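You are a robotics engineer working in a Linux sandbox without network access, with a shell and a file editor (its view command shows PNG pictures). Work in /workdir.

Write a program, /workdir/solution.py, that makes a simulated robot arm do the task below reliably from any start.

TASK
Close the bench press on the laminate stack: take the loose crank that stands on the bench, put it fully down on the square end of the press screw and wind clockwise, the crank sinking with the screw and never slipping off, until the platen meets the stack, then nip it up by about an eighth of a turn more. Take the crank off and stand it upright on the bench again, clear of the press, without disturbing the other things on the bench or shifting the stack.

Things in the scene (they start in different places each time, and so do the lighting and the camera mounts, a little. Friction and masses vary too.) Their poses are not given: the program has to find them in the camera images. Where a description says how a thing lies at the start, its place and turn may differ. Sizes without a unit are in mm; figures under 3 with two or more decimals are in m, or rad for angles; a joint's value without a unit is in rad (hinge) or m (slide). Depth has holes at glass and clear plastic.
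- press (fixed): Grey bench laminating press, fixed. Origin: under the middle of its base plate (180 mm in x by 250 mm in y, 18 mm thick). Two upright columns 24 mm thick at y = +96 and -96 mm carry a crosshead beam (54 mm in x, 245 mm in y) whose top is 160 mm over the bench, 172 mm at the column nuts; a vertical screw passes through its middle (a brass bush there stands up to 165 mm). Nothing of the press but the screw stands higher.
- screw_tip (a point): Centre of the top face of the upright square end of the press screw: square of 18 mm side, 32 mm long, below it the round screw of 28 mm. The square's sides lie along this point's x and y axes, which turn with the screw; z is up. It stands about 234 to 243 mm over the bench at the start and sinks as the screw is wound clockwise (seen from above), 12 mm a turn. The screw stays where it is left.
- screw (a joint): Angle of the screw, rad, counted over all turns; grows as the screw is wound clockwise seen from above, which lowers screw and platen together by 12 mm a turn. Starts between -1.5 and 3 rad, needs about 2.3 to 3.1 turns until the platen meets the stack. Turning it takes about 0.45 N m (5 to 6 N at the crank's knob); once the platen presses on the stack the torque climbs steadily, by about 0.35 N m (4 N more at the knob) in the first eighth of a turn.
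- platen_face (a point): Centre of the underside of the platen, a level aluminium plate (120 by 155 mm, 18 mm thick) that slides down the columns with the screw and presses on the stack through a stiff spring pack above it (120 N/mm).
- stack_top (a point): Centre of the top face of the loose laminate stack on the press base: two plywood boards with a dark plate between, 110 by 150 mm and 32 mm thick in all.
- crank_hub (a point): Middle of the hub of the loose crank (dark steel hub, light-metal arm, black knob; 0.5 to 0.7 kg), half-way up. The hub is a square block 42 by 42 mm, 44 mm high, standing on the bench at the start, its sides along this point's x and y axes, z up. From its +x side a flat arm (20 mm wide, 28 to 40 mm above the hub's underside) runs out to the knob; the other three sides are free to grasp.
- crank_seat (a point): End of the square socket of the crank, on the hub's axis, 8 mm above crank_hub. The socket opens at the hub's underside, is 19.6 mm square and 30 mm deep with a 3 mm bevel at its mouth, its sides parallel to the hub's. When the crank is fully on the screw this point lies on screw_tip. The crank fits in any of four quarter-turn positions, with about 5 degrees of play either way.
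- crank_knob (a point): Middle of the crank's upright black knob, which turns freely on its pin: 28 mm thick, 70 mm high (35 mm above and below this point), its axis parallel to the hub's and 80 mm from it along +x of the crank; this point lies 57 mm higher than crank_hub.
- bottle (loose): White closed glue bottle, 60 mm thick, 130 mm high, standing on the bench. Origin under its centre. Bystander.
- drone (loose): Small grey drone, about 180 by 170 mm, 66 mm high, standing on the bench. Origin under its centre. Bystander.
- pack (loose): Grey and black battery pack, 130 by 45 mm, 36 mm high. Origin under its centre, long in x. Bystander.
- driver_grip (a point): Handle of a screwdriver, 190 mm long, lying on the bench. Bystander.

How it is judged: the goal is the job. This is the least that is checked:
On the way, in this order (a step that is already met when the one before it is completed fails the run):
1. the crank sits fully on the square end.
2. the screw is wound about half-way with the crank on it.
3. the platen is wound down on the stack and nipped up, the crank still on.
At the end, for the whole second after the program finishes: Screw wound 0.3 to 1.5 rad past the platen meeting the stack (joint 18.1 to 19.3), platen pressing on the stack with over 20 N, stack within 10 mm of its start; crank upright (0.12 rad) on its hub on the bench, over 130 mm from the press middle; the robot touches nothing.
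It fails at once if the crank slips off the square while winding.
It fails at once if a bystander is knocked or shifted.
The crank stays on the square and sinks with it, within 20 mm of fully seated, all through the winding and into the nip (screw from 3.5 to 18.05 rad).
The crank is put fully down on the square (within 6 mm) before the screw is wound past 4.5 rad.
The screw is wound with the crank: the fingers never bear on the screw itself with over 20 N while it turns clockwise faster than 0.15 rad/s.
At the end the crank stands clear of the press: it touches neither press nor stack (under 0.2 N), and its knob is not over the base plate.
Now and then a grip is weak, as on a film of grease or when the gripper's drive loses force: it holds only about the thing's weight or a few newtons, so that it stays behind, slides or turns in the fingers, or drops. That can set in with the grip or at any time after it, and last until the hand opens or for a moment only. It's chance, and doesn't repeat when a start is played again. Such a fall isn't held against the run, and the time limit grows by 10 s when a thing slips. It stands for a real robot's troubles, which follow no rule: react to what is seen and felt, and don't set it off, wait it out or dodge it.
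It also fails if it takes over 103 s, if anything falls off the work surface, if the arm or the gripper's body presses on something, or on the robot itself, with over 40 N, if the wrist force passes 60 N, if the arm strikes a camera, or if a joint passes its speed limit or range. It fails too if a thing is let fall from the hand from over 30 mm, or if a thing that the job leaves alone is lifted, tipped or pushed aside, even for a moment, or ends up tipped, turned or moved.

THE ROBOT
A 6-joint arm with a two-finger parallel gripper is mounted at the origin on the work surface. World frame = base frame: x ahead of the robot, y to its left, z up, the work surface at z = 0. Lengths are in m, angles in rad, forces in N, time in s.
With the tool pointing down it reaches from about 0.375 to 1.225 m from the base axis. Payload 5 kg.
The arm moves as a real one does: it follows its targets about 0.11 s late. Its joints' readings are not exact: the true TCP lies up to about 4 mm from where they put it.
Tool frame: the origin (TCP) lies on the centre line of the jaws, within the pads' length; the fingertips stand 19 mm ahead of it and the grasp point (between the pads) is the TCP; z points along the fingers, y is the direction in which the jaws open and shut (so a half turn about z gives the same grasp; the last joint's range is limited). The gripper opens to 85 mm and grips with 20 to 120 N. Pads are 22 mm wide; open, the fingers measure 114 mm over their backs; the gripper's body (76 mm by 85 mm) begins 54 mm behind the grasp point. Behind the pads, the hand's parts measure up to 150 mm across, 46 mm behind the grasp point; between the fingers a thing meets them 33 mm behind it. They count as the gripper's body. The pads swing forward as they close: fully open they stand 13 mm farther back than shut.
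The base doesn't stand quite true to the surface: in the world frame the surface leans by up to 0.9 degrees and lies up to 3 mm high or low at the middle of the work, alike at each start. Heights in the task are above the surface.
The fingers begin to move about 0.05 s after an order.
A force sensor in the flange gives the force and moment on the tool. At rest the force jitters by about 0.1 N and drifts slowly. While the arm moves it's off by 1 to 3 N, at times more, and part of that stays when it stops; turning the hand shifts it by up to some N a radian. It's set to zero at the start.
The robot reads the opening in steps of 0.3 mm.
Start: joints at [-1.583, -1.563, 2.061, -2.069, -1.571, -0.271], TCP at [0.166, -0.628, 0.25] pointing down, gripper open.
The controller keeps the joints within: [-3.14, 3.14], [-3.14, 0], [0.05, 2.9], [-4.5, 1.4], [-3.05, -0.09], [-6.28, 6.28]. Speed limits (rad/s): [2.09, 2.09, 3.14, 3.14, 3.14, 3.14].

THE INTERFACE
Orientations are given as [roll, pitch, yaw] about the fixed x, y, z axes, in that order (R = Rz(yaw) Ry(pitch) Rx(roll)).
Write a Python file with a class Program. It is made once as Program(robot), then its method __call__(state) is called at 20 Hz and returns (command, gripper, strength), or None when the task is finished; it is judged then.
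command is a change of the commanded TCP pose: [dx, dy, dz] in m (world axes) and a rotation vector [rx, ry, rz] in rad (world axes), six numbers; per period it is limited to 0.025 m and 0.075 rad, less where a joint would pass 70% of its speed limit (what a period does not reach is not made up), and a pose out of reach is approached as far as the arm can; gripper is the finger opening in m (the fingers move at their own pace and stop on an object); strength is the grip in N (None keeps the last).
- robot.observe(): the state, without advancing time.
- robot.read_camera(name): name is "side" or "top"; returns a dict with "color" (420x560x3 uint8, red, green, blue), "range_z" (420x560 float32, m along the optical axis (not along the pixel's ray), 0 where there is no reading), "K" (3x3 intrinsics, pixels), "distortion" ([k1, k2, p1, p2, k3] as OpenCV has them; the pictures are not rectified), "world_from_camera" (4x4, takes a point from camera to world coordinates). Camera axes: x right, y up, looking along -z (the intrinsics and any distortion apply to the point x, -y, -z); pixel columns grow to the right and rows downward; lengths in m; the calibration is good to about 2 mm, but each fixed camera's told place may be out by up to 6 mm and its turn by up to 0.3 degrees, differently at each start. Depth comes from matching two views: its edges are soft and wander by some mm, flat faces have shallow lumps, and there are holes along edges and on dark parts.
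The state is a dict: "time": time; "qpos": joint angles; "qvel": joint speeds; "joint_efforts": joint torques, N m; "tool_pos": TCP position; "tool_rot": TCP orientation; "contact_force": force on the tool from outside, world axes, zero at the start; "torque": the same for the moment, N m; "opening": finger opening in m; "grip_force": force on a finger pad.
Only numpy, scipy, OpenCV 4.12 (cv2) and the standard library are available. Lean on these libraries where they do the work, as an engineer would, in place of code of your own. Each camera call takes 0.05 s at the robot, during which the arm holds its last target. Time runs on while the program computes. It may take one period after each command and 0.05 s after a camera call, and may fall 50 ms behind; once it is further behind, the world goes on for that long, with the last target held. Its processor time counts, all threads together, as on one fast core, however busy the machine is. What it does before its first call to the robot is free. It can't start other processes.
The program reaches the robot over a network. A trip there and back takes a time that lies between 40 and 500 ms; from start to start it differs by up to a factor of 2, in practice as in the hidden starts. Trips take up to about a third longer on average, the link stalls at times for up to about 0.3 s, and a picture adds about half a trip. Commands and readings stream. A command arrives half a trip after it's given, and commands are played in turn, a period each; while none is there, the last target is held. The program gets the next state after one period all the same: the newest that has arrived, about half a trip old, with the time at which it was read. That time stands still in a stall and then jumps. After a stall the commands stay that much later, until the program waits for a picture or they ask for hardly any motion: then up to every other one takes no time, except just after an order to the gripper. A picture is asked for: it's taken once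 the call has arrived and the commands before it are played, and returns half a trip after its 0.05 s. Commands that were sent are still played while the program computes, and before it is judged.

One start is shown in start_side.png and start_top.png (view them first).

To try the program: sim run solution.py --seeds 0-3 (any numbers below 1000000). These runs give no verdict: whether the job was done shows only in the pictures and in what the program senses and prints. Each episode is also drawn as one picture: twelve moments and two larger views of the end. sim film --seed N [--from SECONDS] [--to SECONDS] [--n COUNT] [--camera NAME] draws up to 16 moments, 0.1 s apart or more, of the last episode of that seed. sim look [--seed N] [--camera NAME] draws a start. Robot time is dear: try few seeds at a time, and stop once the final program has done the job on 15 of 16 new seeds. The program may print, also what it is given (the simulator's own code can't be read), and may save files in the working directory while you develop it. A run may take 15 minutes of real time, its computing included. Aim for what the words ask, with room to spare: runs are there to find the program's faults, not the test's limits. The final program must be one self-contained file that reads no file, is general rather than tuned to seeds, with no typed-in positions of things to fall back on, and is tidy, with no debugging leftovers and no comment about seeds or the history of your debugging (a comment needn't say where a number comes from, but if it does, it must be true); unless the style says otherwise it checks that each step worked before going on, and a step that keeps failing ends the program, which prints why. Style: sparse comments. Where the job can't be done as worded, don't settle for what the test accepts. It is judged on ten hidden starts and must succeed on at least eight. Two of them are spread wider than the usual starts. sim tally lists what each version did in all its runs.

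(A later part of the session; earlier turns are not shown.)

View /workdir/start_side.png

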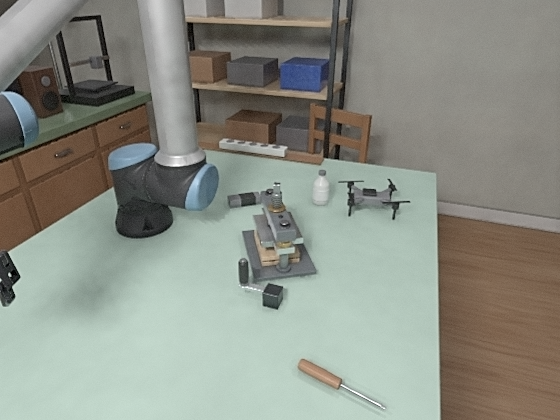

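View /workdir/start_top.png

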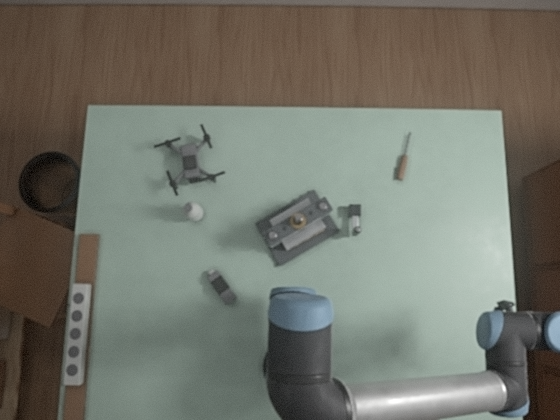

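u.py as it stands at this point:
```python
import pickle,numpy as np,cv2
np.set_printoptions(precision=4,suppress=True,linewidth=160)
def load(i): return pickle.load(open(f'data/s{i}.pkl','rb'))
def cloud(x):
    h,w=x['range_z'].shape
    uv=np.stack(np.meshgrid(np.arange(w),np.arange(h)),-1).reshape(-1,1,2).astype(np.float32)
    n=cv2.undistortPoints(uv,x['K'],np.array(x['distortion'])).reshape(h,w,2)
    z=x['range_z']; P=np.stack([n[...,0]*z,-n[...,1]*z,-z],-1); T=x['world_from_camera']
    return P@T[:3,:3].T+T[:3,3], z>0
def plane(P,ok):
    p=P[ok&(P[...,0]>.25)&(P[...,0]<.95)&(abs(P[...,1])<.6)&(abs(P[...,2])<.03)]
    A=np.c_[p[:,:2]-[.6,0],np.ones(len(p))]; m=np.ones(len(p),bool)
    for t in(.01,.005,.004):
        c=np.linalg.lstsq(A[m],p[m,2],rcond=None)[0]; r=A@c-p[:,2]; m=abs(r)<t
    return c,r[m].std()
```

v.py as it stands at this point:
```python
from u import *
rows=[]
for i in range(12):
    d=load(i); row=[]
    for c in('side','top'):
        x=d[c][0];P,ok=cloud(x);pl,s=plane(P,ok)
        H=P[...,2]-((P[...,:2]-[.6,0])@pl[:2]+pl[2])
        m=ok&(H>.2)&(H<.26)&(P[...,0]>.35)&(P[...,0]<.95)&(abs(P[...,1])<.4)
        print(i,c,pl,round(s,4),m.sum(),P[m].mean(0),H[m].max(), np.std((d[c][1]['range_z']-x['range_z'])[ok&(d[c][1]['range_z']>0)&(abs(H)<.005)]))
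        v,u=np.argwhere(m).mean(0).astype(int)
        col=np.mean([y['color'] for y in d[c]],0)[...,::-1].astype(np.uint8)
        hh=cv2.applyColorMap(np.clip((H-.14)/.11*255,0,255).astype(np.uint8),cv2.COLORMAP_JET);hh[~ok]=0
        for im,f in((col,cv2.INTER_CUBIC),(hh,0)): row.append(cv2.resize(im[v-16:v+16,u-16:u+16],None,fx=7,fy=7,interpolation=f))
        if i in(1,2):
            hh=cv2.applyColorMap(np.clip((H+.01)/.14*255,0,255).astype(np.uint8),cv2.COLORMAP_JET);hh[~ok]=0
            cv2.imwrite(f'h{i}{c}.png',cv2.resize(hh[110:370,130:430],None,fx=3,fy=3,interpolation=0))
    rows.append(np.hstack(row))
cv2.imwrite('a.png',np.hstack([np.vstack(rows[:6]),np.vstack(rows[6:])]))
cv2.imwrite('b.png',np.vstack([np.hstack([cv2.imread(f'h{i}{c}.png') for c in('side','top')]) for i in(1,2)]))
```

```bash
cd /workdir; cat > base.py <<'E'
import cv2
import numpy as np
from scipy import ndimage, optimize
from scipy.spatial.transform import Rotation

DT = 0.05
def unit(a):
    return np.array([np.cos(a), np.sin(a), 0.0])
def wrap(a, period=2 * np.pi):
    return (a + period / 2) % period - period / 2
def cloud(shot):
    z = shot["range_z"]
    v, u = np.nonzero(z > 0)
    uv = np.stack([u, v], -1).astype(np.float32)[:, None]
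    n = cv2.undistortPoints(uv, np.asarray(shot["K"]), np.asarray(shot["distortion"]))[:, 0]
    pose = np.asarray(shot["world_from_camera"])
    return (np.c_[n[:, 0], -n[:, 1], -np.ones(len(n))] * z[v, u, None]) @ pose[:3, :3].T + pose[:3, 3]
class View:
    def __init__(self, shot):
        p = cloud(shot)
        reach = np.hypot(p[:, 0], p[:, 1])
        p = p[(p[:, 0] > 0.1) & (reach > 0.27) & (reach < 1.15) & (p[:, 2] > -0.04) & (p[:, 2] < 0.4)]
        flat = p[p[:, 2] < 0.03][::7]
        a = np.c_[flat[:, :2], np.ones(len(flat))]
        keep = np.ones(len(flat), bool)
        for tol in (0.01, 0.005, 0.004, 0.004):
            self.plane = np.linalg.lstsq(a[keep], flat[keep, 2], rcond=None)[0]
            keep = abs(a @ self.plane - flat[:, 2]) < tol
        p[:, 2] -= p[:, :2] @ self.plane[:2] + self.plane[2]
        self.points = p
def clusters(p, cell=0.008):
    if not len(p): return []
    ij = ((p[:, :2] - p[:, :2].min(0)) / cell).astype(int)
    grid = np.zeros(ij.max(0) + 1, bool)
    grid[tuple(ij.T)] = True
    labels, n = ndimage.label(grid, np.ones((3, 3)))
    return [p[labels[tuple(ij.T)] == k] for k in range(1, n + 1)]
def find_press(view):
    p = view.points
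    for beam in sorted(clusters(p[(p[:, 2] > 0.145) & (p[:, 2] < 0.26)]), key=len, reverse=True):
        mid, size, turn = cv2.minAreaRect(beam[:, :2].astype(np.float32))
        screw = beam[(beam[:, 2] > 0.19) & (np.linalg.norm(beam[:, :2] - mid, axis=1) < 0.03)]
        if 0.21 < max(size) < 0.29 and min(size) < 0.09 and len(screw) > 10:
            return np.array(mid), screw[:,:2].mean(0), np.sort(screw[:,2])[-5:].mean(), wrap(np.radians(turn)+(np.pi/2 if size[0]>size[1] else 0),np.pi), size
E
cat > v.py <<'E'
from u import load
from base import *
import time
for i in range(12):
    d=load(i)
    for c in('top','side'):
      for k in range(2):
        t=time.time();v=View(d[c][k]); print(i,c,*[np.round(x,4) for x in find_press(v)],round(time.time()-t,3))
E
python3 v.py
cat base.py > e1.py; cat >> e1.py <<'E'
import pickle
class Program:
    def __init__(s,r): s.r=r; s.g=s.run(); s.log=[]; s.p=None; s.open=.085; s.f=20
    def __call__(s,st):
        s.st=st
        if s.p is None: s.p=st['tool_pos'].copy(); s.yaw=st['tool_rot'][2]
        p,y=s.p.copy(),s.yaw
        try: next(s.g)
        except StopIteration:
            np.save('/workdir/data/e1.npy',np.array(s.log)); return None
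        s.log.append(np.r_[st['time'],s.p*1e3,s.yaw,s.open*1e3,st['tool_pos']*1e3,st['tool_rot'][2],st['opening']*1e3,st['grip_force'],st['contact_force'],st['torque'],st['joint_efforts'][5]])
        return np.r_[s.p-p,0,0,s.yaw-y],s.open,s.f
    def move(s,p,y,T):
        p0,y0=s.p.copy(),s.yaw; n=int(T/DT)
        for k in range(1,n+1):
            a=(1-np.cos(np.pi*k/n))/2; s.p=p0+a*(p-p0); s.yaw=y0+a*(y-y0); yield
    def wait(s,n):
        for _ in range(n): yield
    def run(s):
        a,b=View(s.r.read_camera('top')),View(s.r.read_camera('side'))
        A,B=find_press(a),find_press(b); xy=(A[0]+B[0])/2; pl=(a.plane+b.plane)/2
        tip=np.r_[xy,A[2]+pl@np.r_[xy,1]]
        yield from s.move(s.p+[0,0,.06],s.yaw,.5)
        s.open=.05
        yield from s.move(tip+[0,0,.06],0,3)
        yield from s.move(tip,0,.8)
        for y in (0,np.pi/2,np.pi/3,np.pi/6):
            yield from s.move(s.p,y,1.8 if y>1.5 else .7)
            yield from s.wait(10)
            f0=s.st['contact_force']; ax=unit(y+np.pi/2)
            for k in range(130):
                f=(s.st['contact_force']-f0)@ax
                if abs(f)<2: s.open-=.0004
                else: s.p=s.p+ax*np.sign(f)*.0001
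                if s.st['grip_force']>12: break
                yield
            yield from s.wait(10)
            s.open=.036
            yield from s.wait(6)
        yield from s.move(s.p+[0,0,.06],s.yaw,.8)
        yield from s.move(s.p,-5,6.5)
        yield from s.wait(10)
E
sim run e1.py --seeds 0; python3 -c "
import numpy as np
L=np.load('data/e1.npy')
for i,r in enumerate(L):
  if (i>85 and i<len(L)-150 and (i%3==0 or r[11]>0)) or i%8==0: print(' '.join('%.*f'%(d,x) for d,x in zip([2,1,1,1,2,1,2,2,1,2,1,1,1,1,1,3,3,3,2],r)))"
```

```text
0 top [0.673  0.0689] [0.6711 0.0704] 0.2343 -0.2991 [0.2307 0.0577] 0.062
0 top [0.6727 0.0698] [0.669  0.0701] 0.2361 -0.2984 [0.2319 0.0594] 0.039
0 side [0.6692 0.062 ] [0.6707 0.061 ] 0.2302 -0.3134 [0.2423 0.0571] 0.029
0 side [0.6694 0.0687] [0.6695 0.0614] 0.2327 -0.2379 [0.2567 0.0639] 0.029
1 top [ 0.6735 -0.0704] [ 0.6721 -0.0698] 0.2381 -0.445 [0.23   0.0603] 0.036
1 top [ 0.672  -0.0709] [ 0.67  -0.071] 0.2379 -0.4295 [0.2346 0.0581] 0.031
1 side [ 0.6733 -0.0653] [ 0.675  -0.0768] 0.2392 -0.4294 [0.2646 0.0664] 0.031
1 side [ 0.6745 -0.0681] [ 0.6747 -0.0757] 0.239 -0.3127 [0.2625 0.082 ] 0.03
2 top [0.5625 0.0553] [0.5546 0.0586] 0.2397 -0.1967 [0.237  0.0547] 0.031
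2 top [0.5611 0.0563] [0.5552 0.0581] 0.2378 -0.1977 [0.2351 0.0575] 0.031
2 side [0.5542 0.0683] [0.5562 0.0565] 0.2381 -0.1432 [0.2686 0.0637] 0.03
2 side [0.5552 0.0665] [0.5564 0.056 ] 0.2369 -0.1446 [0.2609 0.0625] 0.029
3 top [0.5658 0.0744] [0.565  0.0769] 0.233 -0.0757 [0.2354 0.0573] 0.035
3 top [0.567  0.0722] [0.5644 0.0752] 0.2328 -0.077 [0.2377 0.0617] 0.031
3 side [0.5686 0.0661] [0.5707 0.0607] 0.2267 -0.0357 [0.259  0.0578] 0.031
3 side [0.57   0.0635] [0.5721 0.0597] 0.2268 -0.0506 [0.2505 0.0587] 0.03
4 top [ 0.5673 -0.1139] [ 0.5605 -0.1074] 0.241 0.2012 [0.0591 0.2439] 0.032
4 top [ 0.5653 -0.1156] [ 0.5621 -0.109 ] 0.2408 0.2037 [0.057  0.2405] 0.031
4 side [ 0.5647 -0.1077] [ 0.5668 -0.1104] 0.235 0.2348 [0.0522 0.2484] 0.029
4 side [ 0.5682 -0.1186] [ 0.5682 -0.1105] 0.2347 0.2261 [0.0514 0.2254] 0.027
5 top [0.5116 0.0975] [0.5086 0.098 ] 0.2432 -0.1111 [0.2323 0.0584] 0.029
5 top [0.515  0.0978] [0.5113 0.0985] 0.2405 -0.0561 [0.2314 0.0634] 0.03
5 side [0.5078 0.1022] [0.5108 0.0954] 0.2374 -0.0627 [0.2592 0.059 ] 0.029
5 side [0.5087 0.1062] [0.509  0.0956] 0.2359 -0.0673 [0.2614 0.0591] 0.029
6 top [ 0.6508 -0.0166] [ 0.6488 -0.0153] 0.2378 -0.5168 [0.2363 0.0569] 0.035
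6 top [ 0.6516 -0.0188] [ 0.648  -0.0166] 0.2361 -0.5312 [0.2354 0.0575] 0.031
6 side [ 0.6516 -0.0122] [ 0.6515 -0.0216] 0.2344 -0.5321 [0.2603 0.0679] 0.031
6 side [ 0.6445 -0.0106] [ 0.6518 -0.0216] 0.2351 -0.4922 [0.2586 0.0769] 0.031
7 top [ 0.6599 -0.0559] [ 0.6556 -0.0567] 0.2349 -0.2946 [0.2355 0.0636] 0.031
7 top [ 0.6582 -0.0551] [ 0.6556 -0.0553] 0.2373 -0.3053 [0.2338 0.0592] 0.029
7 side [ 0.661  -0.0479] [ 0.6637 -0.0546] 0.2378 -0.2869 [0.2589 0.059 ] 0.03
7 side [ 0.6634 -0.0494] [ 0.6627 -0.0568] 0.2389 -0.2826 [0.2551 0.0621] 0.028
8 top [0.433  0.1854] [0.4318 0.1847] 0.2365 0.642 [0.0531 0.2371] 0.031
8 top [0.4318 0.1841] [0.4296 0.1844] 0.2374 0.6088 [0.0546 0.2386] 0.03
8 side [0.435  0.1796] [0.429  0.1828] 0.2315 0.643 [0.0597 0.2353] 0.03
8 side [0.4323 0.1835] [0.4307 0.183 ] 0.2305 0.6786 [0.0565 0.2407] 0.03
9 top [ 0.5839 -0.0088] [ 0.5792 -0.0072] 0.2314 0.0743 [0.0494 0.246 ] 0.032
9 top [ 0.5868 -0.0093] [ 0.5831 -0.0073] 0.2356 0.0385 [0.0579 0.2398] 0.03
9 side [ 0.5851 -0.0029] [ 0.586  -0.0077] 0.2359 0.0729 [0.0534 0.2541] 0.031
9 side [ 0.5851 -0.0034] [ 0.5863 -0.0093] 0.2327 0.0622 [0.0545 0.251 ] 0.031
10 top [ 0.5827 -0.0019] [0.578 0.   ] 0.2435 0.4784 [0.0541 0.2368] 0.031
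10 top [ 0.5841 -0.0015] [0.5776 0.0013] 0.241 0.4638 [0.0549 0.2375] 0.031
10 side [ 0.5712 -0.0012] [ 0.5718 -0.0044] 0.2399 0.4763 [0.0562 0.2487] 0.03
10 side [ 0.5736 -0.0063] [ 0.5704 -0.0049] 0.2385 0.5011 [0.0573 0.2408] 0.03
11 top [ 0.469  -0.1125] [ 0.4648 -0.1085] 0.2371 -0.8542 [0.2359 0.0527] 0.036
11 top [ 0.4686 -0.1123] [ 0.465  -0.1092] 0.2311 -0.8542 [0.2377 0.0548] 0.033
11 side [ 0.4681 -0.1076] [ 0.4759 -0.1174] 0.2417 -0.8437 [0.2414 0.0805] 0.032
11 side [ 0.4716 -0.11  ] [ 0.4766 -0.119 ] 0.2425 -0.8437 [0.2467 0.0723] 0.032
seed 0: ran (36.95 s)
  peaks (forces smoothed over 0.04 s; joint_speed as a share of its limit): {'wrist_N': 8.83, 'joint_speed': 0.44}
seed 0 drawn, picture: /workdir/pics/film_13_0.png
1 run
0.00 166.3 -628.4 251.8 -1.31 85.0 166.34 -628.37 250.3 -1.31 85.4 0.0 0.0 0.0 0.0 -0.000 -0.000 0.000 0.00
0.93 166.3 -628.4 308.9 -1.31 85.0 166.33 -628.17 261.4 -1.31 85.1 0.0 -0.3 0.1 -2.3 0.033 0.015 -0.006 -0.01
1.33 183.1 -605.2 309.9 -1.27 50.0 166.66 -628.24 309.6 -1.31 77.2 0.0 -1.1 -0.1 0.1 -0.044 0.047 -0.001 -0.11
1.74 240.3 -526.3 308.6 -1.12 50.0 191.03 -594.46 309.8 -1.25 50.0 0.0 -1.0 -0.1 0.3 -0.067 0.085 -0.001 -0.07
2.15 328.3 -404.8 306.5 -0.89 50.0 256.42 -504.79 308.3 -1.08 50.0 0.0 -4.2 0.6 -0.9 -0.056 0.141 0.008 0.18
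2.55 432.0 -261.8 304.0 -0.62 50.0 349.02 -377.68 306.1 -0.84 50.0 0.0 -5.8 -0.8 -0.1 -0.046 0.210 0.018 0.30
2.94 533.5 -121.8 301.6 -0.36 50.0 451.25 -236.75 303.6 -0.57 50.0 0.0 -6.2 -0.4 -0.5 -0.057 0.274 0.034 -0.02
3.34 615.1 -9.3 299.6 -0.15 50.0 549.86 -100.31 301.4 -0.32 50.0 0.0 -9.4 -4.9 -1.0 -0.090 0.340 0.060 -0.25
3.74 662.7 56.5 298.5 -0.02 50.0 625.96 5.27 299.5 -0.12 50.0 0.0 -11.5 -5.5 -0.3 -0.113 0.378 0.083 -0.12
4.14 671.3 68.4 293.2 0.00 50.0 666.34 61.43 298.5 -0.01 50.0 0.0 -11.6 -6.9 -0.7 -0.128 0.371 0.098 0.04
4.54 671.3 68.4 251.6 0.00 50.0 671.47 68.34 287.2 0.00 50.0 0.0 -11.3 -5.0 0.4 -0.197 0.416 0.090 -0.00
4.89 671.3 68.4 238.3 0.00 50.0 671.30 68.36 250.1 -0.00 50.0 0.0 -11.3 -5.9 0.1 -0.189 0.415 0.090 0.01
4.94 671.3 68.4 238.3 0.00 50.0 671.26 68.37 245.9 -0.00 50.0 0.0 -11.0 -5.5 0.5 -0.191 0.429 0.094 -0.00
5.05 671.3 68.4 238.3 0.00 50.0 671.18 68.37 240.1 -0.00 50.0 0.0 -11.8 -6.0 -0.2 -0.203 0.413 0.089 -0.00
5.19 671.3 68.4 238.3 0.00 50.0 671.26 68.36 238.4 -0.00 50.0 0.0 -11.8 -6.2 0.4 -0.204 0.422 0.091 -0.01
5.35 671.3 68.4 238.3 0.00 50.0 671.32 68.36 238.3 -0.00 50.0 0.0 -11.6 -5.5 1.0 -0.201 0.423 0.088 0.00
5.49 671.3 68.4 238.3 0.00 50.0 671.32 68.36 238.3 -0.00 50.0 0.0 -11.5 -6.1 0.7 -0.201 0.418 0.092 0.00
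5.65 671.3 68.4 238.3 0.00 50.0 671.33 68.35 238.3 -0.00 50.0 0.0 -12.0 -5.8 0.7 -0.201 0.418 0.098 -0.01
5.74 671.3 68.4 238.3 0.00 50.0 671.34 68.35 238.3 -0.00 50.0 0.0 -11.5 -5.8 0.5 -0.202 0.414 0.095 0.00
5.79 671.3 68.4 238.3 0.00 50.0 671.33 68.35 238.3 -0.00 50.0 0.0 -11.7 -6.3 0.8 -0.206 0.421 0.093 -0.00
5.93 671.3 68.4 238.3 0.00 50.0 671.32 68.35 238.3 -0.00 50.0 0.0 -11.8 -5.5 0.2 -0.207 0.421 0.095 -0.01
6.08 671.3 68.4 238.3 0.00 48.8 671.33 68.36 238.3 -0.00 50.0 0.0 -11.7 -5.9 0.3 -0.195 0.417 0.087 -0.01
6.14 671.3 68.4 238.3 0.00 48.4 671.33 68.35 238.3 -0.00 50.0 0.0 -11.8 -5.9 0.6 -0.203 0.416 0.085 0.00
6.24 671.3 68.4 238.3 0.00 47.6 671.33 68.35 238.3 -0.00 49.8 0.0 -12.0 -5.4 0.3 -0.201 0.424 0.088 -0.00
6.39 671.3 68.4 238.3 0.00 46.4 671.33 68.36 238.3 -0.00 48.4 0.0 -11.8 -6.2 0.6 -0.207 0.421 0.090 0.01
6.55 671.3 68.4 238.3 0.00 45.2 671.33 68.37 238.3 0.00 47.3 0.0 -11.7 -6.0 0.5 -0.199 0.429 0.089 0.00
6.69 671.3 68.4 238.3 0.00 44.0 671.33 68.35 238.3 -0.00 46.0 0.0 -11.9 -5.9 0.6 -0.193 0.422 0.098 -0.00
6.85 671.3 68.4 238.3 0.00 42.8 671.33 68.36 238.3 -0.00 44.9 0.0 -11.5 -6.0 0.7 -0.201 0.414 0.089 -0.00
6.93 671.3 68.4 238.3 0.00 42.0 671.33 68.36 238.3 -0.00 44.1 0.0 -11.7 -5.9 0.6 -0.196 0.431 0.089 -0.00
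6.99 671.3 68.4 238.3 0.00 41.6 671.33 68.35 238.3 -0.00 43.8 0.0 -11.4 -5.8 0.6 -0.196 0.423 0.088 -0.00
7.14 671.3 68.4 238.3 0.00 40.4 671.33 68.36 238.3 -0.00 42.4 0.0 -11.6 -6.1 0.6 -0.195 0.419 0.088 0.00
7.29 671.3 68.4 238.3 0.00 39.2 671.33 68.36 238.3 -0.00 41.3 0.0 -12.0 -5.5 0.2 -0.199 0.419 0.096 -0.00
7.35 671.3 68.4 238.3 0.00 38.8 671.33 68.36 238.3 -0.00 40.8 0.0 -11.6 -5.4 0.8 -0.201 0.418 0.091 -0.00
7.45 671.3 68.4 238.3 0.00 38.0 671.33 68.36 238.3 -0.00 40.0 0.0 -11.5 -6.1 0.7 -0.205 0.425 0.090 -0.00
7.60 671.3 68.4 238.3 0.00 36.8 671.33 68.36 238.3 0.00 38.9 0.0 -11.9 -6.0 0.6 -0.201 0.423 0.087 0.01
7.75 671.3 68.4 238.3 0.00 35.6 671.33 68.36 238.3 -0.00 37.5 0.0 -11.9 -5.9 0.2 -0.204 0.419 0.091 0.00
7.89 671.3 68.4 238.3 0.00 34.4 671.33 68.36 238.3 -0.00 36.4 0.0 -11.6 -6.0 0.4 -0.198 0.418 0.088 -0.01
8.04 671.3 68.4 238.3 0.00 33.2 671.33 68.36 238.3 -0.00 35.4 0.0 -12.0 -5.7 0.4 -0.198 0.419 0.089 0.01
8.15 671.3 68.4 238.3 0.00 32.4 671.32 68.36 238.3 -0.00 34.5 0.0 -11.7 -5.6 0.6 -0.204 0.419 0.093 -0.01
8.18 671.3 68.4 238.3 0.00 32.0 671.33 68.36 238.3 -0.00 34.0 0.0 -11.7 -6.1 0.5 -0.202 0.419 0.094 -0.00
8.34 671.3 68.4 238.3 0.00 30.8 671.33 68.36 238.3 0.00 32.9 0.0 -11.9 -5.6 0.8 -0.206 0.421 0.090 -0.01
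8.50 671.3 68.4 238.3 0.00 29.6 671.32 68.36 238.3 0.00 31.6 0.0 -11.4 -5.7 0.4 -0.202 0.423 0.094 -0.00
8.54 671.3 68.4 238.3 0.00 29.2 671.33 68.36 238.3 0.00 31.3 0.0 -11.6 -5.8 0.6 -0.205 0.423 0.090 -0.00
8.65 671.3 68.4 238.3 0.00 28.4 671.33 68.35 238.3 -0.00 30.5 0.0 -11.6 -6.1 0.3 -0.204 0.424 0.090 -0.01
8.73 671.3 68.4 238.3 0.00 27.6 671.33 68.35 238.3 -0.00 29.6 0.2 -11.4 -5.5 0.9 -0.118 0.426 0.089 -0.00
8.80 671.3 68.4 238.3 0.00 27.2 671.35 68.40 238.3 0.00 29.4 0.7 -11.7 -4.6 1.5 0.189 0.461 0.080 -0.01
8.85 671.3 68.5 238.3 0.00 27.2 671.36 68.45 238.4 0.00 28.8 1.0 -11.9 -3.7 1.6 0.400 0.494 0.081 -0.02
8.88 671.3 68.6 238.3 0.00 27.2 671.36 68.46 238.4 0.00 28.6 1.4 -12.2 -3.1 1.6 0.639 0.527 0.070 -0.02
8.94 671.3 68.7 238.3 0.00 27.2 671.38 68.52 238.4 0.00 28.0 1.8 -12.1 -2.6 2.6 0.807 0.583 0.064 -0.03
8.99 671.3 68.8 238.3 0.00 27.2 671.40 68.56 238.4 0.00 27.7 2.1 -12.5 -1.7 3.5 1.014 0.618 0.056 -0.04
9.04 671.3 68.9 238.3 0.00 27.2 671.40 68.61 238.5 0.00 27.2 2.5 -12.6 -1.0 3.8 1.224 0.643 0.052 -0.04
9.09 671.3 69.0 238.3 0.00 27.2 671.41 68.67 238.5 0.00 27.2 2.4 -12.8 -1.0 3.4 1.196 0.637 0.056 -0.03
9.14 671.3 69.1 238.3 0.00 27.2 671.41 68.72 238.5 0.00 27.2 2.3 -12.4 -1.1 3.4 1.121 0.622 0.058 -0.04
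9.18 671.3 69.2 238.3 0.00 27.2 671.41 68.78 238.5 0.00 27.2 2.2 -12.7 -1.7 3.2 1.048 0.617 0.054 -0.02
9.23 671.3 69.3 238.3 0.00 27.2 671.40 68.85 238.5 0.00 27.2 2.0 -12.6 -2.0 2.9 0.949 0.608 0.064 -0.04
9.29 671.3 69.4 238.3 0.00 27.2 671.41 68.94 238.5 0.00 27.2 1.8 -12.1 -2.5 2.6 0.829 0.604 0.070 -0.03
9.33 671.3 69.5 238.3 0.00 27.2 671.40 69.00 238.5 0.00 27.2 1.7 -12.3 -2.6 2.7 0.746 0.599 0.066 -0.03
9.40 671.3 69.6 238.3 0.00 27.2 671.40 69.11 238.4 0.00 27.2 1.4 -12.1 -3.3 2.7 0.610 0.592 0.074 -0.03
9.45 671.3 69.7 238.3 0.00 27.2 671.40 69.18 238.5 0.00 27.2 1.2 -12.2 -3.5 2.4 0.510 0.587 0.074 -0.01
9.45 671.3 69.8 238.3 0.00 27.2 671.40 69.18 238.5 0.00 27.2 1.2 -12.2 -3.5 2.4 0.510 0.587 0.074 -0.01
9.53 671.3 69.8 238.3 0.00 26.8 671.40 69.30 238.5 0.00 27.2 1.0 -12.0 -4.1 2.1 0.354 0.572 0.077 -0.01
9.58 671.3 69.8 238.3 0.00 26.4 671.39 69.39 238.4 0.00 27.2 0.8 -12.1 -4.7 1.7 0.225 0.534 0.085 -0.01
9.64 671.3 69.8 238.3 0.00 26.0 671.37 69.48 238.4 0.00 27.2 0.6 -11.6 -5.3 1.3 0.109 0.488 0.083 0.02
9.69 671.3 69.8 238.3 0.00 25.6 671.37 69.57 238.4 0.00 27.2 0.4 -11.6 -5.1 0.9 -0.013 0.460 0.083 -0.01
9.75 671.3 69.8 238.3 0.00 25.2 671.35 69.67 238.3 0.00 27.2 0.2 -12.1 -6.2 0.6 -0.123 0.428 0.088 -0.02
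9.78 671.3 69.8 238.3 0.00 24.8 671.34 69.71 238.3 0.00 26.9 0.2 -11.9 -5.9 0.9 -0.084 0.419 0.091 -0.01
9.84 671.3 69.8 238.3 0.00 24.4 671.36 69.79 238.4 0.00 26.4 0.7 -11.8 -5.1 1.6 0.193 0.457 0.072 -0.02
9.89 671.3 69.8 238.3 0.00 24.0 671.37 69.84 238.4 0.00 26.1 1.1 -12.3 -4.4 1.8 0.395 0.484 0.074 -0.02
9.93 671.3 69.9 238.3 0.00 24.0 671.38 69.88 238.4 0.00 25.6 1.4 -12.5 -3.3 2.2 0.591 0.547 0.069 -0.02
9.99 671.3 70.0 238.3 0.00 24.0 671.40 69.92 238.4 0.00 25.3 1.8 -12.2 -2.5 2.7 0.812 0.545 0.062 -0.04
10.04 671.3 70.1 238.3 0.00 24.0 671.41 69.97 238.4 0.00 24.8 2.2 -12.5 -1.9 3.2 1.022 0.579 0.059 -0.03
10.10 671.3 70.2 238.3 0.00 24.0 671.42 70.03 238.5 0.00 24.5 2.5 -12.4 -1.4 3.5 1.230 0.619 0.055 -0.05
10.14 671.3 70.3 238.3 0.00 24.0 671.43 70.06 238.5 0.00 24.2 2.9 -12.6 -0.2 3.8 1.459 0.614 0.043 -0.05
10.20 671.3 70.4 238.3 0.00 24.0 671.42 70.13 238.5 0.00 23.9 2.8 -12.4 -0.8 3.5 1.377 0.628 0.048 -0.04
10.24 671.3 70.5 238.3 0.00 24.0 671.42 70.18 238.5 0.00 23.9 2.7 -12.3 -0.9 3.7 1.307 0.618 0.054 -0.03
10.28 671.3 70.6 238.3 0.00 24.0 671.42 70.23 238.5 0.00 23.9 2.5 -12.0 -1.0 3.3 1.223 0.619 0.050 -0.05
10.35 671.3 70.7 238.3 0.00 24.0 671.41 70.34 238.5 0.00 23.9 2.3 -12.2 -1.9 3.0 1.091 0.609 0.053 -0.04
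10.38 671.3 70.8 238.3 0.00 24.0 671.42 70.38 238.5 0.00 23.9 2.2 -12.1 -1.9 3.3 1.043 0.605 0.055 -0.03
10.45 671.3 70.9 238.3 0.00 24.0 671.42 70.48 238.5 0.00 23.9 1.9 -12.3 -2.2 2.8 0.896 0.603 0.064 -0.03
10.48 671.3 71.0 238.3 0.00 24.0 671.41 70.54 238.5 0.00 23.9 1.8 -11.9 -2.6 3.0 0.826 0.593 0.065 -0.03
10.54 671.3 71.1 238.3 0.00 24.0 671.41 70.63 238.5 0.00 23.9 1.6 -12.0 -2.9 2.9 0.707 0.594 0.066 -0.03
10.59 671.3 71.2 238.3 0.00 24.0 671.40 70.71 238.5 0.00 23.9 1.4 -11.9 -3.2 2.9 0.609 0.590 0.065 -0.03
10.64 671.3 71.2 238.3 0.00 23.6 671.41 70.78 238.5 0.00 23.9 1.2 -12.4 -4.0 2.4 0.501 0.578 0.075 -0.02
10.68 671.3 71.2 238.3 0.00 23.2 671.41 70.85 238.5 0.00 23.9 1.1 -11.9 -3.8 2.7 0.421 0.581 0.072 -0.03
10.75 671.3 71.2 238.3 0.00 22.8 671.39 70.96 238.4 0.00 23.9 0.8 -12.4 -4.4 1.9 0.268 0.532 0.071 -0.01
10.80 671.3 71.2 238.3 0.00 22.4 671.39 71.03 238.4 0.00 23.9 0.7 -12.0 -4.9 1.4 0.168 0.487 0.085 -0.02
10.84 671.3 71.2 238.3 0.00 22.0 671.38 71.10 238.4 0.00 23.9 0.5 -11.7 -5.1 1.3 0.082 0.471 0.088 -0.02
10.89 671.3 71.2 238.3 0.00 21.6 671.37 71.17 238.4 0.00 23.7 0.8 -11.8 -4.8 2.1 0.226 0.458 0.076 -0.02
10.94 671.3 71.2 238.3 0.00 21.2 671.39 71.23 238.4 0.00 23.4 1.1 -11.7 -4.2 2.1 0.410 0.490 0.068 -0.03
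10.98 671.3 71.3 238.3 0.00 21.2 671.39 71.27 238.4 0.00 22.8 1.4 -11.8 -3.3 2.5 0.601 0.553 0.061 -0.03
11.03 671.3 71.4 238.3 0.00 21.2 671.41 71.31 238.4 0.00 22.6 1.8 -12.2 -2.8 2.9 0.799 0.572 0.063 -0.03
11.09 671.3 71.5 238.3 0.00 21.2 671.42 71.37 238.5 0.00 22.0 2.2 -12.1 -1.6 3.2 1.030 0.569 0.056 -0.03
11.14 671.3 71.6 238.3 0.00 21.2 671.42 71.42 238.5 0.00 21.8 2.5 -12.7 -1.3 3.6 1.238 0.596 0.048 -0.05
11.20 671.3 71.7 238.3 0.00 21.2 671.43 71.48 238.5 0.00 21.2 2.9 -12.3 -0.3 3.5 1.433 0.628 0.043 -0.04
11.23 671.3 71.8 238.3 0.00 21.2 671.44 71.50 238.5 0.00 21.2 2.8 -12.2 -0.2 3.2 1.389 0.630 0.050 -0.03
11.29 671.3 71.9 238.3 0.00 21.2 671.43 71.57 238.5 0.00 21.2 2.7 -12.6 -1.0 3.0 1.305 0.619 0.054 -0.05
11.32 671.3 72.0 238.3 0.00 21.2 671.43 71.62 238.5 0.00 21.2 2.6 -12.7 -1.0 3.1 1.242 0.615 0.052 -0.05
11.39 671.3 72.1 238.3 0.00 21.2 671.42 71.72 238.5 0.00 21.2 2.3 -12.4 -1.7 3.3 1.110 0.609 0.051 -0.04
11.44 671.3 72.2 238.3 0.00 21.2 671.42 71.79 238.5 0.00 21.2 2.1 -12.4 -2.1 2.6 1.007 0.605 0.055 -0.04
11.49 671.3 72.3 238.3 0.00 21.2 671.42 71.87 238.5 0.00 21.2 2.0 -12.5 -2.2 2.8 0.902 0.604 0.059 -0.04
11.52 671.3 72.4 238.3 0.00 21.2 671.42 71.91 238.5 0.00 21.2 1.9 -12.4 -2.4 2.8 0.852 0.595 0.063 -0.03
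11.59 671.3 72.5 238.3 0.00 21.2 671.42 72.02 238.5 0.00 21.2 1.6 -12.4 -2.8 3.0 0.701 0.590 0.067 -0.03
11.64 671.3 72.6 238.3 0.00 21.2 671.42 72.10 238.5 0.00 21.2 1.4 -12.7 -3.5 2.9 0.600 0.585 0.070 -0.02
11.68 671.3 72.7 238.3 0.00 21.2 671.41 72.18 238.5 0.00 21.2 1.3 -12.1 -3.5 2.8 0.521 0.576 0.074 -0.01
11.73 671.3 72.7 238.3 0.00 20.8 671.41 72.25 238.5 0.00 21.2 1.1 -11.9 -4.0 2.3 0.419 0.569 0.076 -0.02
11.79 671.3 72.7 238.3 0.00 20.4 671.40 72.35 238.5 0.00 21.2 0.9 -11.7 -4.4 1.0 0.277 0.521 0.075 -0.01
< truncated lines 159-251 >
....4 1.57 20.9 1.7 -10.0 -20.3 2.6 -0.757 1.233 0.170 -0.02
18.68 668.2 72.7 238.3 1.57 20.8 668.82 72.65 238.4 1.57 20.9 1.5 -9.6 -20.2 3.0 -0.755 1.105 0.175 -0.02
18.74 668.1 72.7 238.3 1.57 20.8 668.73 72.66 238.4 1.57 20.9 1.2 -9.0 -20.5 2.6 -0.749 0.965 0.183 -0.02
18.80 668.1 72.7 238.3 1.57 20.4 668.63 72.65 238.4 1.57 20.9 1.0 -8.5 -20.2 1.6 -0.741 0.828 0.180 -0.02
18.84 668.1 72.7 238.3 1.57 20.0 668.56 72.65 238.4 1.57 20.9 0.8 -8.3 -20.2 1.1 -0.727 0.705 0.185 -0.01
18.87 668.1 72.7 238.3 1.57 19.6 668.51 72.66 238.4 1.57 20.9 0.7 -7.6 -20.1 1.3 -0.731 0.623 0.194 -0.01
18.93 668.1 72.7 238.3 1.57 19.2 668.38 72.66 238.3 1.57 20.7 0.4 -7.0 -20.3 0.4 -0.725 0.442 0.190 -0.01
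19.00 668.1 72.7 238.3 1.57 18.8 668.26 72.66 238.3 1.57 20.7 0.1 -6.7 -20.8 0.2 -0.710 0.277 0.203 -0.00
19.03 668.1 72.7 238.3 1.57 18.4 668.21 72.66 238.3 1.57 20.4 0.1 -6.7 -20.4 0.0 -0.716 0.329 0.198 0.00
19.08 668.1 72.7 238.3 1.57 18.0 668.16 72.65 238.3 1.57 20.1 3.1 -7.4 -20.2 1.5 -0.720 0.515 0.157 -0.03
19.12 668.1 72.7 238.3 1.57 17.6 668.15 72.65 238.3 1.57 20.1 4.4 -6.8 -20.2 1.0 -0.721 0.458 0.133 -0.07
19.18 668.1 72.7 238.3 1.57 17.2 668.15 72.65 238.4 1.57 19.6 14.4 -7.4 -20.6 2.6 -0.712 0.531 0.009 -0.18
19.25 668.1 72.7 238.3 1.57 17.2 668.17 72.64 238.4 1.57 19.3 19.8 -7.3 -20.1 1.6 -0.707 0.567 -0.061 -0.26
19.28 668.1 72.7 238.3 1.57 17.2 668.16 72.64 238.4 1.57 19.3 19.8 -7.6 -20.2 1.8 -0.713 0.554 -0.068 -0.26
19.35 668.1 72.7 238.3 1.57 17.2 668.16 72.64 238.4 1.57 19.3 19.8 -7.2 -20.1 1.7 -0.703 0.554 -0.059 -0.26
19.39 668.1 72.7 238.3 1.57 17.2 668.16 72.64 238.4 1.57 19.3 19.8 -7.2 -19.9 2.0 -0.702 0.554 -0.053 -0.26
19.44 668.1 72.7 238.3 1.57 17.2 668.16 72.64 238.4 1.57 19.3 19.8 -7.3 -20.0 1.7 -0.702 0.556 -0.060 -0.26
19.50 668.1 72.7 238.3 1.57 17.2 668.16 72.64 238.4 1.57 19.3 19.8 -7.4 -20.2 1.8 -0.703 0.553 -0.056 -0.25
19.55 668.1 72.7 238.3 1.57 17.2 668.17 72.64 238.4 1.57 19.3 19.8 -7.4 -20.4 1.3 -0.702 0.553 -0.057 -0.25
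19.59 668.1 72.7 238.3 1.57 17.2 668.17 72.64 238.4 1.57 19.3 19.8 -7.4 -20.2 1.6 -0.706 0.550 -0.060 -0.25
19.64 668.1 72.7 238.3 1.57 17.2 668.16 72.64 238.4 1.57 19.3 19.8 -7.4 -19.8 1.9 -0.705 0.555 -0.051 -0.26
19.70 668.1 72.7 238.3 1.57 36.0 668.16 72.64 238.4 1.57 19.3 19.8 -7.1 -20.1 1.2 -0.708 0.552 -0.064 -0.26
19.74 668.1 72.7 238.3 1.57 36.0 668.16 72.64 238.4 1.57 19.3 19.8 -7.5 -20.4 1.8 -0.710 0.550 -0.061 -0.25
19.78 668.1 72.7 238.3 1.57 36.0 668.16 72.65 238.4 1.57 19.3 19.8 -6.7 -19.9 1.9 -0.704 0.552 -0.065 -0.25
19.82 668.1 72.7 238.3 1.57 36.0 668.16 72.63 238.4 1.57 19.3 19.8 -7.4 -20.1 1.7 -0.707 0.556 -0.061 -0.26
19.88 668.1 72.7 238.3 1.57 36.0 668.16 72.64 238.4 1.57 19.3 19.8 -7.2 -20.0 1.9 -0.713 0.551 -0.058 -0.27
20.05 668.1 72.7 238.3 1.54 36.0 668.12 72.66 238.3 1.57 35.6 0.0 -6.5 -20.2 -0.3 -0.688 0.228 0.196 0.00
20.14 668.1 72.7 238.3 1.46 36.0 668.13 72.65 238.3 1.57 35.9 0.0 -6.6 -20.5 0.1 -0.693 0.234 0.196 -0.00
20.20 668.1 72.7 238.3 1.40 36.0 668.12 72.66 238.3 1.57 35.9 0.0 -6.1 -20.4 0.2 -0.686 0.233 0.194 0.36
20.34 668.1 72.7 238.3 1.22 36.0 668.13 72.66 238.3 1.54 35.9 0.0 -6.3 -20.4 -0.0 -0.688 0.251 0.205 2.74
20.49 668.1 72.7 238.3 1.08 36.0 668.13 72.67 238.3 1.43 35.9 0.0 -8.7 -19.4 -0.3 -0.665 0.276 0.197 1.50
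20.52 668.1 72.7 238.3 1.05 36.0 668.13 72.66 238.3 1.39 35.9 0.0 -8.3 -20.0 0.3 -0.666 0.280 0.198 1.03
20.63 668.1 72.7 238.3 1.05 36.0 668.13 72.67 238.3 1.26 35.9 0.0 -8.8 -19.2 -0.7 -0.620 0.326 0.179 -0.68
20.79 668.1 72.7 238.3 1.05 36.0 668.13 72.66 238.3 1.11 35.9 0.0 -10.4 -17.6 -0.0 -0.579 0.370 0.179 -2.93
20.93 668.1 72.7 238.3 1.05 36.0 668.13 72.66 238.3 1.06 35.9 0.0 -11.0 -16.6 -0.6 -0.574 0.386 0.181 -1.40
21.10 668.1 72.7 238.3 1.05 36.0 668.13 72.66 238.3 1.05 35.9 0.0 -10.8 -16.2 0.3 -0.568 0.380 0.177 -0.08
21.24 668.1 72.7 238.3 1.05 34.8 668.14 72.65 238.3 1.05 35.9 0.0 -10.8 -16.5 -0.1 -0.567 0.383 0.177 -0.01
21.32 668.1 72.7 238.3 1.05 34.0 668.13 72.66 238.3 1.05 35.9 0.0 -10.3 -16.6 -0.4 -0.556 0.379 0.178 -0.01
21.39 668.1 72.7 238.3 1.05 33.6 668.13 72.66 238.3 1.05 35.6 0.0 -10.7 -16.5 0.2 -0.565 0.380 0.177 -0.00
21.54 668.1 72.7 238.3 1.05 32.4 668.12 72.66 238.3 1.05 34.5 0.0 -10.7 -16.5 0.1 -0.563 0.382 0.184 -0.01
21.68 668.1 72.7 238.3 1.05 31.2 668.13 72.66 238.3 1.05 33.5 0.0 -10.5 -16.3 -0.3 -0.561 0.383 0.183 0.01
21.74 668.1 72.7 238.3 1.05 30.8 668.13 72.66 238.3 1.05 32.9 0.0 -10.9 -16.7 0.0 -0.561 0.394 0.184 -0.02
21.84 668.1 72.7 238.3 1.05 30.0 668.13 72.66 238.3 1.05 32.1 0.0 -10.5 -16.3 0.0 -0.566 0.382 0.184 0.00
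21.99 668.1 72.7 238.3 1.05 28.8 668.13 72.66 238.3 1.05 31.0 0.0 -10.4 -16.5 -0.0 -0.565 0.381 0.177 -0.01
22.14 668.1 72.7 238.3 1.05 27.6 668.13 72.66 238.3 1.05 29.6 0.0 -10.4 -16.2 0.2 -0.562 0.377 0.178 0.00
22.15 668.1 72.7 238.3 1.05 26.4 668.13 72.66 238.3 1.05 29.6 0.0 -11.1 -16.1 -0.1 -0.567 0.386 0.187 0.00
22.44 668.1 72.7 238.3 1.05 25.2 668.13 72.66 238.3 1.05 28.3 0.0 -10.5 -16.2 -0.1 -0.561 0.386 0.183 0.01
22.55 668.1 72.7 238.3 1.05 24.4 668.13 72.67 238.3 1.05 27.7 0.0 -10.8 -16.4 -0.4 -0.559 0.392 0.179 -0.00
22.57 668.1 72.7 238.3 1.05 24.0 668.13 72.66 238.3 1.05 27.7 0.0 -10.5 -16.6 0.1 -0.566 0.386 0.175 0.00
22.74 668.1 72.7 238.3 1.05 22.8 668.13 72.66 238.3 1.05 26.1 0.0 -10.6 -16.5 0.2 -0.567 0.383 0.179 -0.00
22.90 668.1 72.7 238.3 1.05 21.6 668.12 72.66 238.3 1.05 24.8 0.0 -10.6 -16.5 -0.1 -0.561 0.383 0.176 0.01
22.94 668.1 72.7 238.3 1.05 21.2 668.13 72.66 238.3 1.05 24.5 0.0 -10.5 -16.2 0.1 -0.565 0.378 0.175 -0.00
23.04 668.1 72.7 238.3 1.05 20.4 668.13 72.67 238.3 1.05 23.7 0.1 -10.4 -16.0 0.1 -0.541 0.420 0.176 0.01
23.09 668.1 72.7 238.3 1.05 20.0 668.12 72.67 238.3 1.05 23.4 0.3 -10.9 -16.0 0.5 -0.472 0.521 0.179 0.00
23.15 668.1 72.7 238.3 1.05 19.6 668.12 72.69 238.3 1.05 22.8 4.8 -11.6 -15.6 1.3 -0.392 0.691 0.223 0.04
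23.19 668.1 72.7 238.3 1.05 19.2 668.11 72.69 238.3 1.05 22.6 9.1 -11.9 -15.9 2.4 -0.386 0.739 0.261 0.08
23.24 668.1 72.7 238.3 1.05 18.8 668.12 72.69 238.4 1.05 22.3 14.5 -12.2 -16.0 2.6 -0.378 0.778 0.310 0.13
23.27 668.1 72.7 238.3 1.05 18.8 668.14 72.69 238.4 1.05 22.3 15.7 -12.0 -15.4 1.5 -0.383 0.787 0.320 0.14
23.34 668.1 72.7 238.3 1.05 18.8 668.15 72.70 238.4 1.05 22.0 19.7 -11.9 -15.8 1.9 -0.384 0.798 0.358 0.18
23.39 668.1 72.7 238.3 1.05 18.8 668.14 72.70 238.4 1.05 22.0 19.7 -12.2 -15.6 1.8 -0.380 0.795 0.350 0.18
23.43 668.1 72.7 238.3 1.05 18.8 668.15 72.70 238.4 1.05 22.0 19.7 -12.0 -15.6 2.1 -0.382 0.795 0.357 0.18
23.49 668.1 72.7 238.3 1.05 18.8 668.14 72.70 238.4 1.05 22.0 19.7 -11.6 -15.4 2.1 -0.378 0.802 0.354 0.18
23.54 668.1 72.7 238.3 1.05 18.8 668.14 72.70 238.4 1.05 22.0 19.7 -12.2 -15.5 2.4 -0.387 0.797 0.358 0.17
23.58 668.1 72.7 238.3 1.05 18.8 668.14 72.70 238.4 1.05 22.0 19.7 -11.8 -15.5 1.8 -0.380 0.792 0.362 0.18
23.63 668.1 72.7 238.3 1.05 18.8 668.14 72.69 238.4 1.05 22.0 19.7 -12.0 -15.9 2.1 -0.383 0.786 0.360 0.18
23.69 668.1 72.7 238.3 1.05 18.8 668.15 72.69 238.4 1.05 22.0 19.7 -12.1 -15.9 2.0 -0.381 0.788 0.361 0.19
23.73 668.1 72.7 238.3 1.05 36.0 668.14 72.70 238.4 1.05 22.0 19.7 -12.1 -15.7 2.1 -0.385 0.790 0.354 0.18
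23.78 668.1 72.7 238.3 1.05 36.0 668.15 72.69 238.4 1.05 22.0 19.7 -11.8 -15.7 2.3 -0.384 0.792 0.356 0.18
23.81 668.1 72.7 238.3 1.05 36.0 668.14 72.70 238.4 1.05 22.0 19.7 -12.3 -15.6 2.2 -0.387 0.788 0.351 0.18
23.88 668.1 72.7 238.3 1.05 36.0 668.15 72.70 238.4 1.05 22.0 19.7 -12.1 -15.5 1.9 -0.387 0.787 0.353 0.18
23.94 668.1 72.7 238.3 1.05 36.0 668.14 72.71 238.4 1.05 22.0 19.7 -11.6 -15.5 2.5 -0.381 0.788 0.356 0.18
23.99 668.1 72.7 238.3 1.05 36.0 668.14 72.70 238.4 1.05 22.0 19.7 -12.1 -15.7 2.2 -0.388 0.792 0.352 0.18
24.04 668.1 72.7 238.3 1.04 36.0 668.14 72.70 238.4 1.05 22.0 19.7 -12.2 -15.7 1.9 -0.382 0.789 0.345 0.18
24.06 668.1 72.7 238.3 1.02 36.0 668.14 72.69 238.4 1.05 22.0 19.7 -12.1 -15.8 2.0 -0.387 0.793 0.361 0.17
24.06 668.1 72.7 238.3 0.98 36.0 668.14 72.69 238.4 1.05 22.0 19.7 -12.1 -15.8 2.0 -0.387 0.793 0.361 0.17
24.06 668.1 72.7 238.3 0.93 36.0 668.14 72.69 238.4 1.05 22.0 19.7 -12.1 -15.8 2.0 -0.387 0.793 0.361 0.17
24.06 668.1 72.7 238.3 0.88 36.0 668.14 72.69 238.4 1.05 22.0 19.7 -12.1 -15.8 2.0 -0.387 0.793 0.361 0.17
24.06 668.1 72.7 238.3 0.82 36.0 668.14 72.69 238.4 1.05 22.0 19.7 -12.1 -15.8 2.0 -0.387 0.793 0.361 0.17
24.39 668.1 72.7 238.3 0.69 36.0 668.13 72.66 238.3 1.05 35.9 0.0 -10.5 -16.2 0.0 -0.561 0.382 0.180 -0.01
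24.55 668.1 72.7 238.3 0.55 36.0 668.13 72.66 238.3 1.04 35.9 0.0 -10.3 -16.3 -0.0 -0.549 0.389 0.182 2.36
24.70 668.1 72.7 238.3 0.52 36.0 668.13 72.66 238.3 0.95 35.9 0.0 -11.9 -15.5 -0.4 -0.535 0.403 0.180 2.14
24.84 668.1 72.7 238.3 0.52 36.0 668.13 72.66 238.3 0.80 35.9 0.0 -10.3 -13.9 -0.4 -0.488 0.420 0.160 0.12
24.95 668.1 72.7 238.3 0.52 36.0 668.13 72.66 238.3 0.67 35.9 0.0 -11.9 -12.7 -0.5 -0.442 0.440 0.151 -1.71
24.99 668.1 72.7 238.3 0.52 36.0 668.13 72.66 238.3 0.63 35.9 0.0 -12.9 -13.5 -0.3 -0.426 0.426 0.145 -2.11
25.14 668.1 72.7 238.3 0.52 36.0 668.13 72.66 238.3 0.54 35.9 0.0 -12.5 -11.9 0.2 -0.387 0.437 0.135 -2.47
25.29 668.1 72.7 238.3 0.52 34.8 668.12 72.65 238.3 0.53 35.9 0.0 -12.3 -11.3 0.3 -0.386 0.439 0.135 -0.24
25.35 668.1 72.7 238.3 0.52 34.4 668.12 72.66 238.3 0.52 35.9 0.0 -12.9 -11.3 -0.1 -0.389 0.451 0.134 -0.09
25.44 668.1 72.7 238.3 0.52 33.6 668.13 72.66 238.3 0.52 35.6 0.0 -12.6 -11.1 -0.2 -0.389 0.451 0.140 -0.02
25.60 668.1 72.7 238.3 0.52 32.4 668.13 72.66 238.3 0.52 34.5 0.0 -12.6 -11.5 -0.1 -0.389 0.442 0.139 0.00
25.74 668.1 72.7 238.3 0.52 31.2 668.13 72.65 238.3 0.52 33.5 0.0 -12.1 -11.0 -0.0 -0.387 0.442 0.143 0.00
25.88 668.1 72.7 238.3 0.52 30.0 668.13 72.65 238.3 0.52 32.4 0.0 -12.4 -11.1 -0.2 -0.388 0.445 0.149 -0.00
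26.04 668.1 72.7 238.3 0.52 28.8 668.13 72.66 238.3 0.52 31.0 0.0 -12.5 -11.4 0.2 -0.386 0.447 0.144 0.00
26.15 668.1 72.7 238.3 0.52 28.0 668.13 72.66 238.3 0.52 30.2 0.0 -12.6 -11.4 -0.1 -0.385 0.439 0.148 -0.01
26.18 668.1 72.7 238.3 0.52 27.6 668.13 72.66 238.3 0.52 29.9 0.0 -12.3 -11.0 -0.1 -0.390 0.440 0.135 -0.01
26.32 668.1 72.7 238.3 0.52 26.4 668.13 72.66 238.3 0.52 28.8 0.0 -12.7 -11.2 -0.1 -0.385 0.445 0.140 0.01
26.49 668.1 72.7 238.3 0.52 25.2 668.13 72.66 238.3 0.52 27.2 0.0 -12.3 -11.0 -0.0 -0.382 0.443 0.139 0.00
26.52 668.1 72.7 238.3 0.52 24.8 668.13 72.66 238.3 0.52 27.2 0.0 -12.5 -10.9 0.1 -0.378 0.444 0.142 0.00
26.64 668.1 72.7 238.3 0.52 24.0 668.13 72.67 238.3 0.52 26.1 0.0 -12.3 -11.3 -0.2 -0.386 0.447 0.145 0.01
26.69 668.1 72.7 238.3 0.52 23.6 668.13 72.67 238.3 0.52 25.8 0.1 -12.5 -10.8 0.2 -0.320 0.486 0.133 -0.01
26.74 668.1 72.7 238.3 0.52 23.2 668.12 72.68 238.3 0.52 25.3 0.5 -13.0 -10.3 0.8 -0.153 0.590 0.137 0.01
26.78 668.1 72.7 238.3 0.52 22.8 668.12 72.71 238.3 0.52 25.0 2.0 -13.2 -10.3 1.6 -0.029 0.720 0.130 0.00
26.84 668.1 72.7 238.3 0.52 22.4 668.14 72.72 238.4 0.52 24.8 8.0 -13.8 -10.0 2.5 -0.029 0.763 0.121 -0.02
26.90 668.1 72.7 238.3 0.52 22.0 668.16 72.73 238.4 0.52 24.2 13.8 -13.9 -10.3 2.3 -0.020 0.788 0.110 -0.03
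26.92 668.1 72.7 238.3 0.52 22.0 668.16 72.73 238.4 0.52 24.2 14.3 -13.6 -10.0 1.8 -0.019 0.805 0.104 -0.03
26.92 668.1 72.7 238.3 0.52 22.0 668.16 72.73 238.4 0.52 24.2 14.3 -13.6 -10.0 1.8 -0.019 0.805 0.104 -0.03
26.92 668.1 72.7 238.3 0.52 22.0 668.16 72.73 238.4 0.52 24.2 14.3 -13.6 -10.0 1.8 -0.019 0.805 0.104 -0.03
26.92 668.1 72.7 238.3 0.52 22.0 668.16 72.73 238.4 0.52 24.2 14.3 -13.6 -10.0 1.8 -0.019 0.805 0.104 -0.03
27.14 668.1 72.7 238.3 0.52 22.0 668.16 72.74 238.4 0.52 23.9 19.5 -13.9 -10.2 2.1 -0.017 0.824 0.092 -0.05
27.19 668.1 72.7 238.3 0.52 22.0 668.16 72.73 238.4 0.52 23.9 19.5 -14.0 -10.1 2.4 -0.017 0.830 0.092 -0.04
27.24 668.1 72.7 238.3 0.52 22.0 668.16 72.73 238.4 0.52 23.9 19.5 -13.9 -9.6 2.5 -0.020 0.827 0.089 -0.05
27.29 668.1 72.7 238.3 0.52 22.0 668.16 72.74 238.4 0.52 23.9 19.5 -13.8 -10.0 2.4 -0.024 0.831 0.089 -0.04
27.34 668.1 72.7 238.3 0.52 22.0 668.16 72.72 238.4 0.52 23.9 19.5 -13.6 -10.0 2.6 -0.013 0.823 0.085 -0.05
27.38 668.1 72.7 238.3 0.52 36.0 668.17 72.73 238.4 0.52 23.9 19.5 -14.1 -9.8 2.4 -0.022 0.827 0.088 -0.05
27.45 668.1 72.7 238.3 0.52 36.0 668.17 72.72 238.4 0.52 23.9 19.5 -14.0 -10.2 2.2 -0.013 0.819 0.096 -0.05
27.50 668.1 72.7 238.3 0.52 36.0 668.16 72.73 238.4 0.52 23.9 19.5 -13.7 -9.8 2.2 -0.011 0.827 0.091 -0.05
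27.54 668.1 72.7 238.3 0.52 36.0 668.16 72.73 238.4 0.52 23.9 19.5 -13.6 -10.1 2.2 -0.017 0.823 0.092 -0.05
27.59 668.1 72.7 238.3 0.52 36.0 668.17 72.74 238.4 0.52 23.9 19.5 -13.7 -9.9 2.4 -0.019 0.825 0.091 -0.05
27.64 668.1 72.7 238.3 0.52 36.0 668.16 72.73 238.4 0.52 23.9 19.5 -13.9 -10.1 2.1 -0.018 0.829 0.093 -0.05
27.68 668.1 72.7 238.9 0.52 36.0 668.17 72.73 238.4 0.52 23.9 19.5 -13.8 -9.8 2.2 -0.022 0.824 0.088 -0.05
27.74 668.1 72.7 240.6 0.52 36.0 668.16 72.73 238.4 0.52 23.9 19.5 -13.8 -10.2 2.1 -0.017 0.831 0.094 -0.05
27.84 668.1 72.7 247.1 0.52 36.0 668.12 72.68 238.3 0.52 34.5 0.0 -12.7 -11.4 -0.0 -0.389 0.450 0.140 0.00
28.14 668.1 72.7 279.8 0.52 36.0 668.04 72.67 239.0 0.52 35.9 0.0 -12.2 -10.7 -1.1 -0.388 0.450 0.131 0.00
28.42 668.1 72.7 298.3 0.52 36.0 668.07 72.66 257.5 0.52 35.9 0.0 -14.1 -11.3 0.3 -0.390 0.452 0.139 -0.00
28.94 668.1 72.7 298.3 0.44 36.0 668.21 72.66 297.8 0.52 35.9 0.0 -12.4 -11.0 0.3 -0.395 0.453 0.136 0.21
29.35 668.1 72.7 298.3 0.27 36.0 668.13 72.66 298.3 0.47 35.9 0.0 -12.6 -10.3 0.5 -0.371 0.456 0.136 0.37
29.73 668.1 72.7 298.3 -0.00 36.0 668.13 72.67 298.3 0.33 35.9 0.0 -12.8 -8.7 -0.6 -0.314 0.441 0.117 0.29
30.12 668.1 72.7 298.3 -0.36 36.0 668.13 72.66 298.3 0.09 35.9 0.0 -12.5 -6.3 0.4 -0.225 0.429 0.103 0.21
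30.54 668.1 72.7 298.3 -0.78 36.0 668.13 72.67 298.3 -0.25 35.9 0.0 -10.2 -3.8 0.1 -0.126 0.374 0.071 0.14
30.94 668.1 72.7 298.3 -1.26 36.0 668.13 72.67 298.3 -0.66 35.9 0.0 -7.4 -1.8 1.1 -0.036 0.263 0.030 0.05
31.34 668.1 72.7 298.3 -1.77 36.0 668.13 72.66 298.3 -1.12 35.9 0.0 -2.8 0.1 0.1 -0.003 0.105 0.011 -0.04
31.75 668.1 72.7 298.3 -2.30 36.0 668.13 72.66 298.3 -1.64 35.9 0.0 2.8 0.2 0.1 -0.038 -0.085 0.002 -0.13
32.14 668.1 72.7 298.3 -2.83 36.0 668.13 72.66 298.3 -2.15 35.9 0.0 6.0 -4.5 0.8 -0.161 -0.219 0.017 -0.21
32.52 668.1 72.7 298.3 -3.34 36.0 668.12 72.65 298.3 -2.65 35.9 0.0 8.5 -9.7 -0.4 -0.346 -0.271 0.056 -0.29
32.93 668.1 72.7 298.3 -3.81 36.0 668.13 72.66 298.3 3.09 35.9 0.0 7.4 -16.4 -0.6 -0.522 -0.225 0.109 -0.36
33.35 668.1 72.7 298.3 -4.21 36.0 668.13 72.66 298.3 2.59 35.9 0.0 5.4 -20.1 0.1 -0.658 -0.115 0.163 -0.41
33.72 668.1 72.7 298.3 -4.55 36.0 668.12 72.66 298.3 2.20 35.9 0.0 0.0 -20.4 -0.5 -0.705 0.020 0.177 -0.41
34.15 668.1 72.7 298.3 -4.80 36.0 668.12 72.66 298.3 1.82 35.9 0.0 -3.2 -20.9 0.0 -0.706 0.156 0.194 -0.46
34.54 668.1 72.7 298.3 -4.95 36.0 668.13 72.66 298.3 1.55 35.9 0.0 -7.4 -18.6 0.5 -0.682 0.251 0.199 -0.47
34.93 668.1 72.7 298.3 -5.00 36.0 668.13 72.66 298.3 1.37 35.9 0.0 -8.3 -18.3 -1.0 -0.649 0.297 0.185 -0.45
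35.35 668.1 72.7 298.3 -5.00 36.0 668.12 72.66 298.3 1.29 35.9 0.0 -9.1 -18.4 0.3 -0.629 0.324 0.189 -0.43
```

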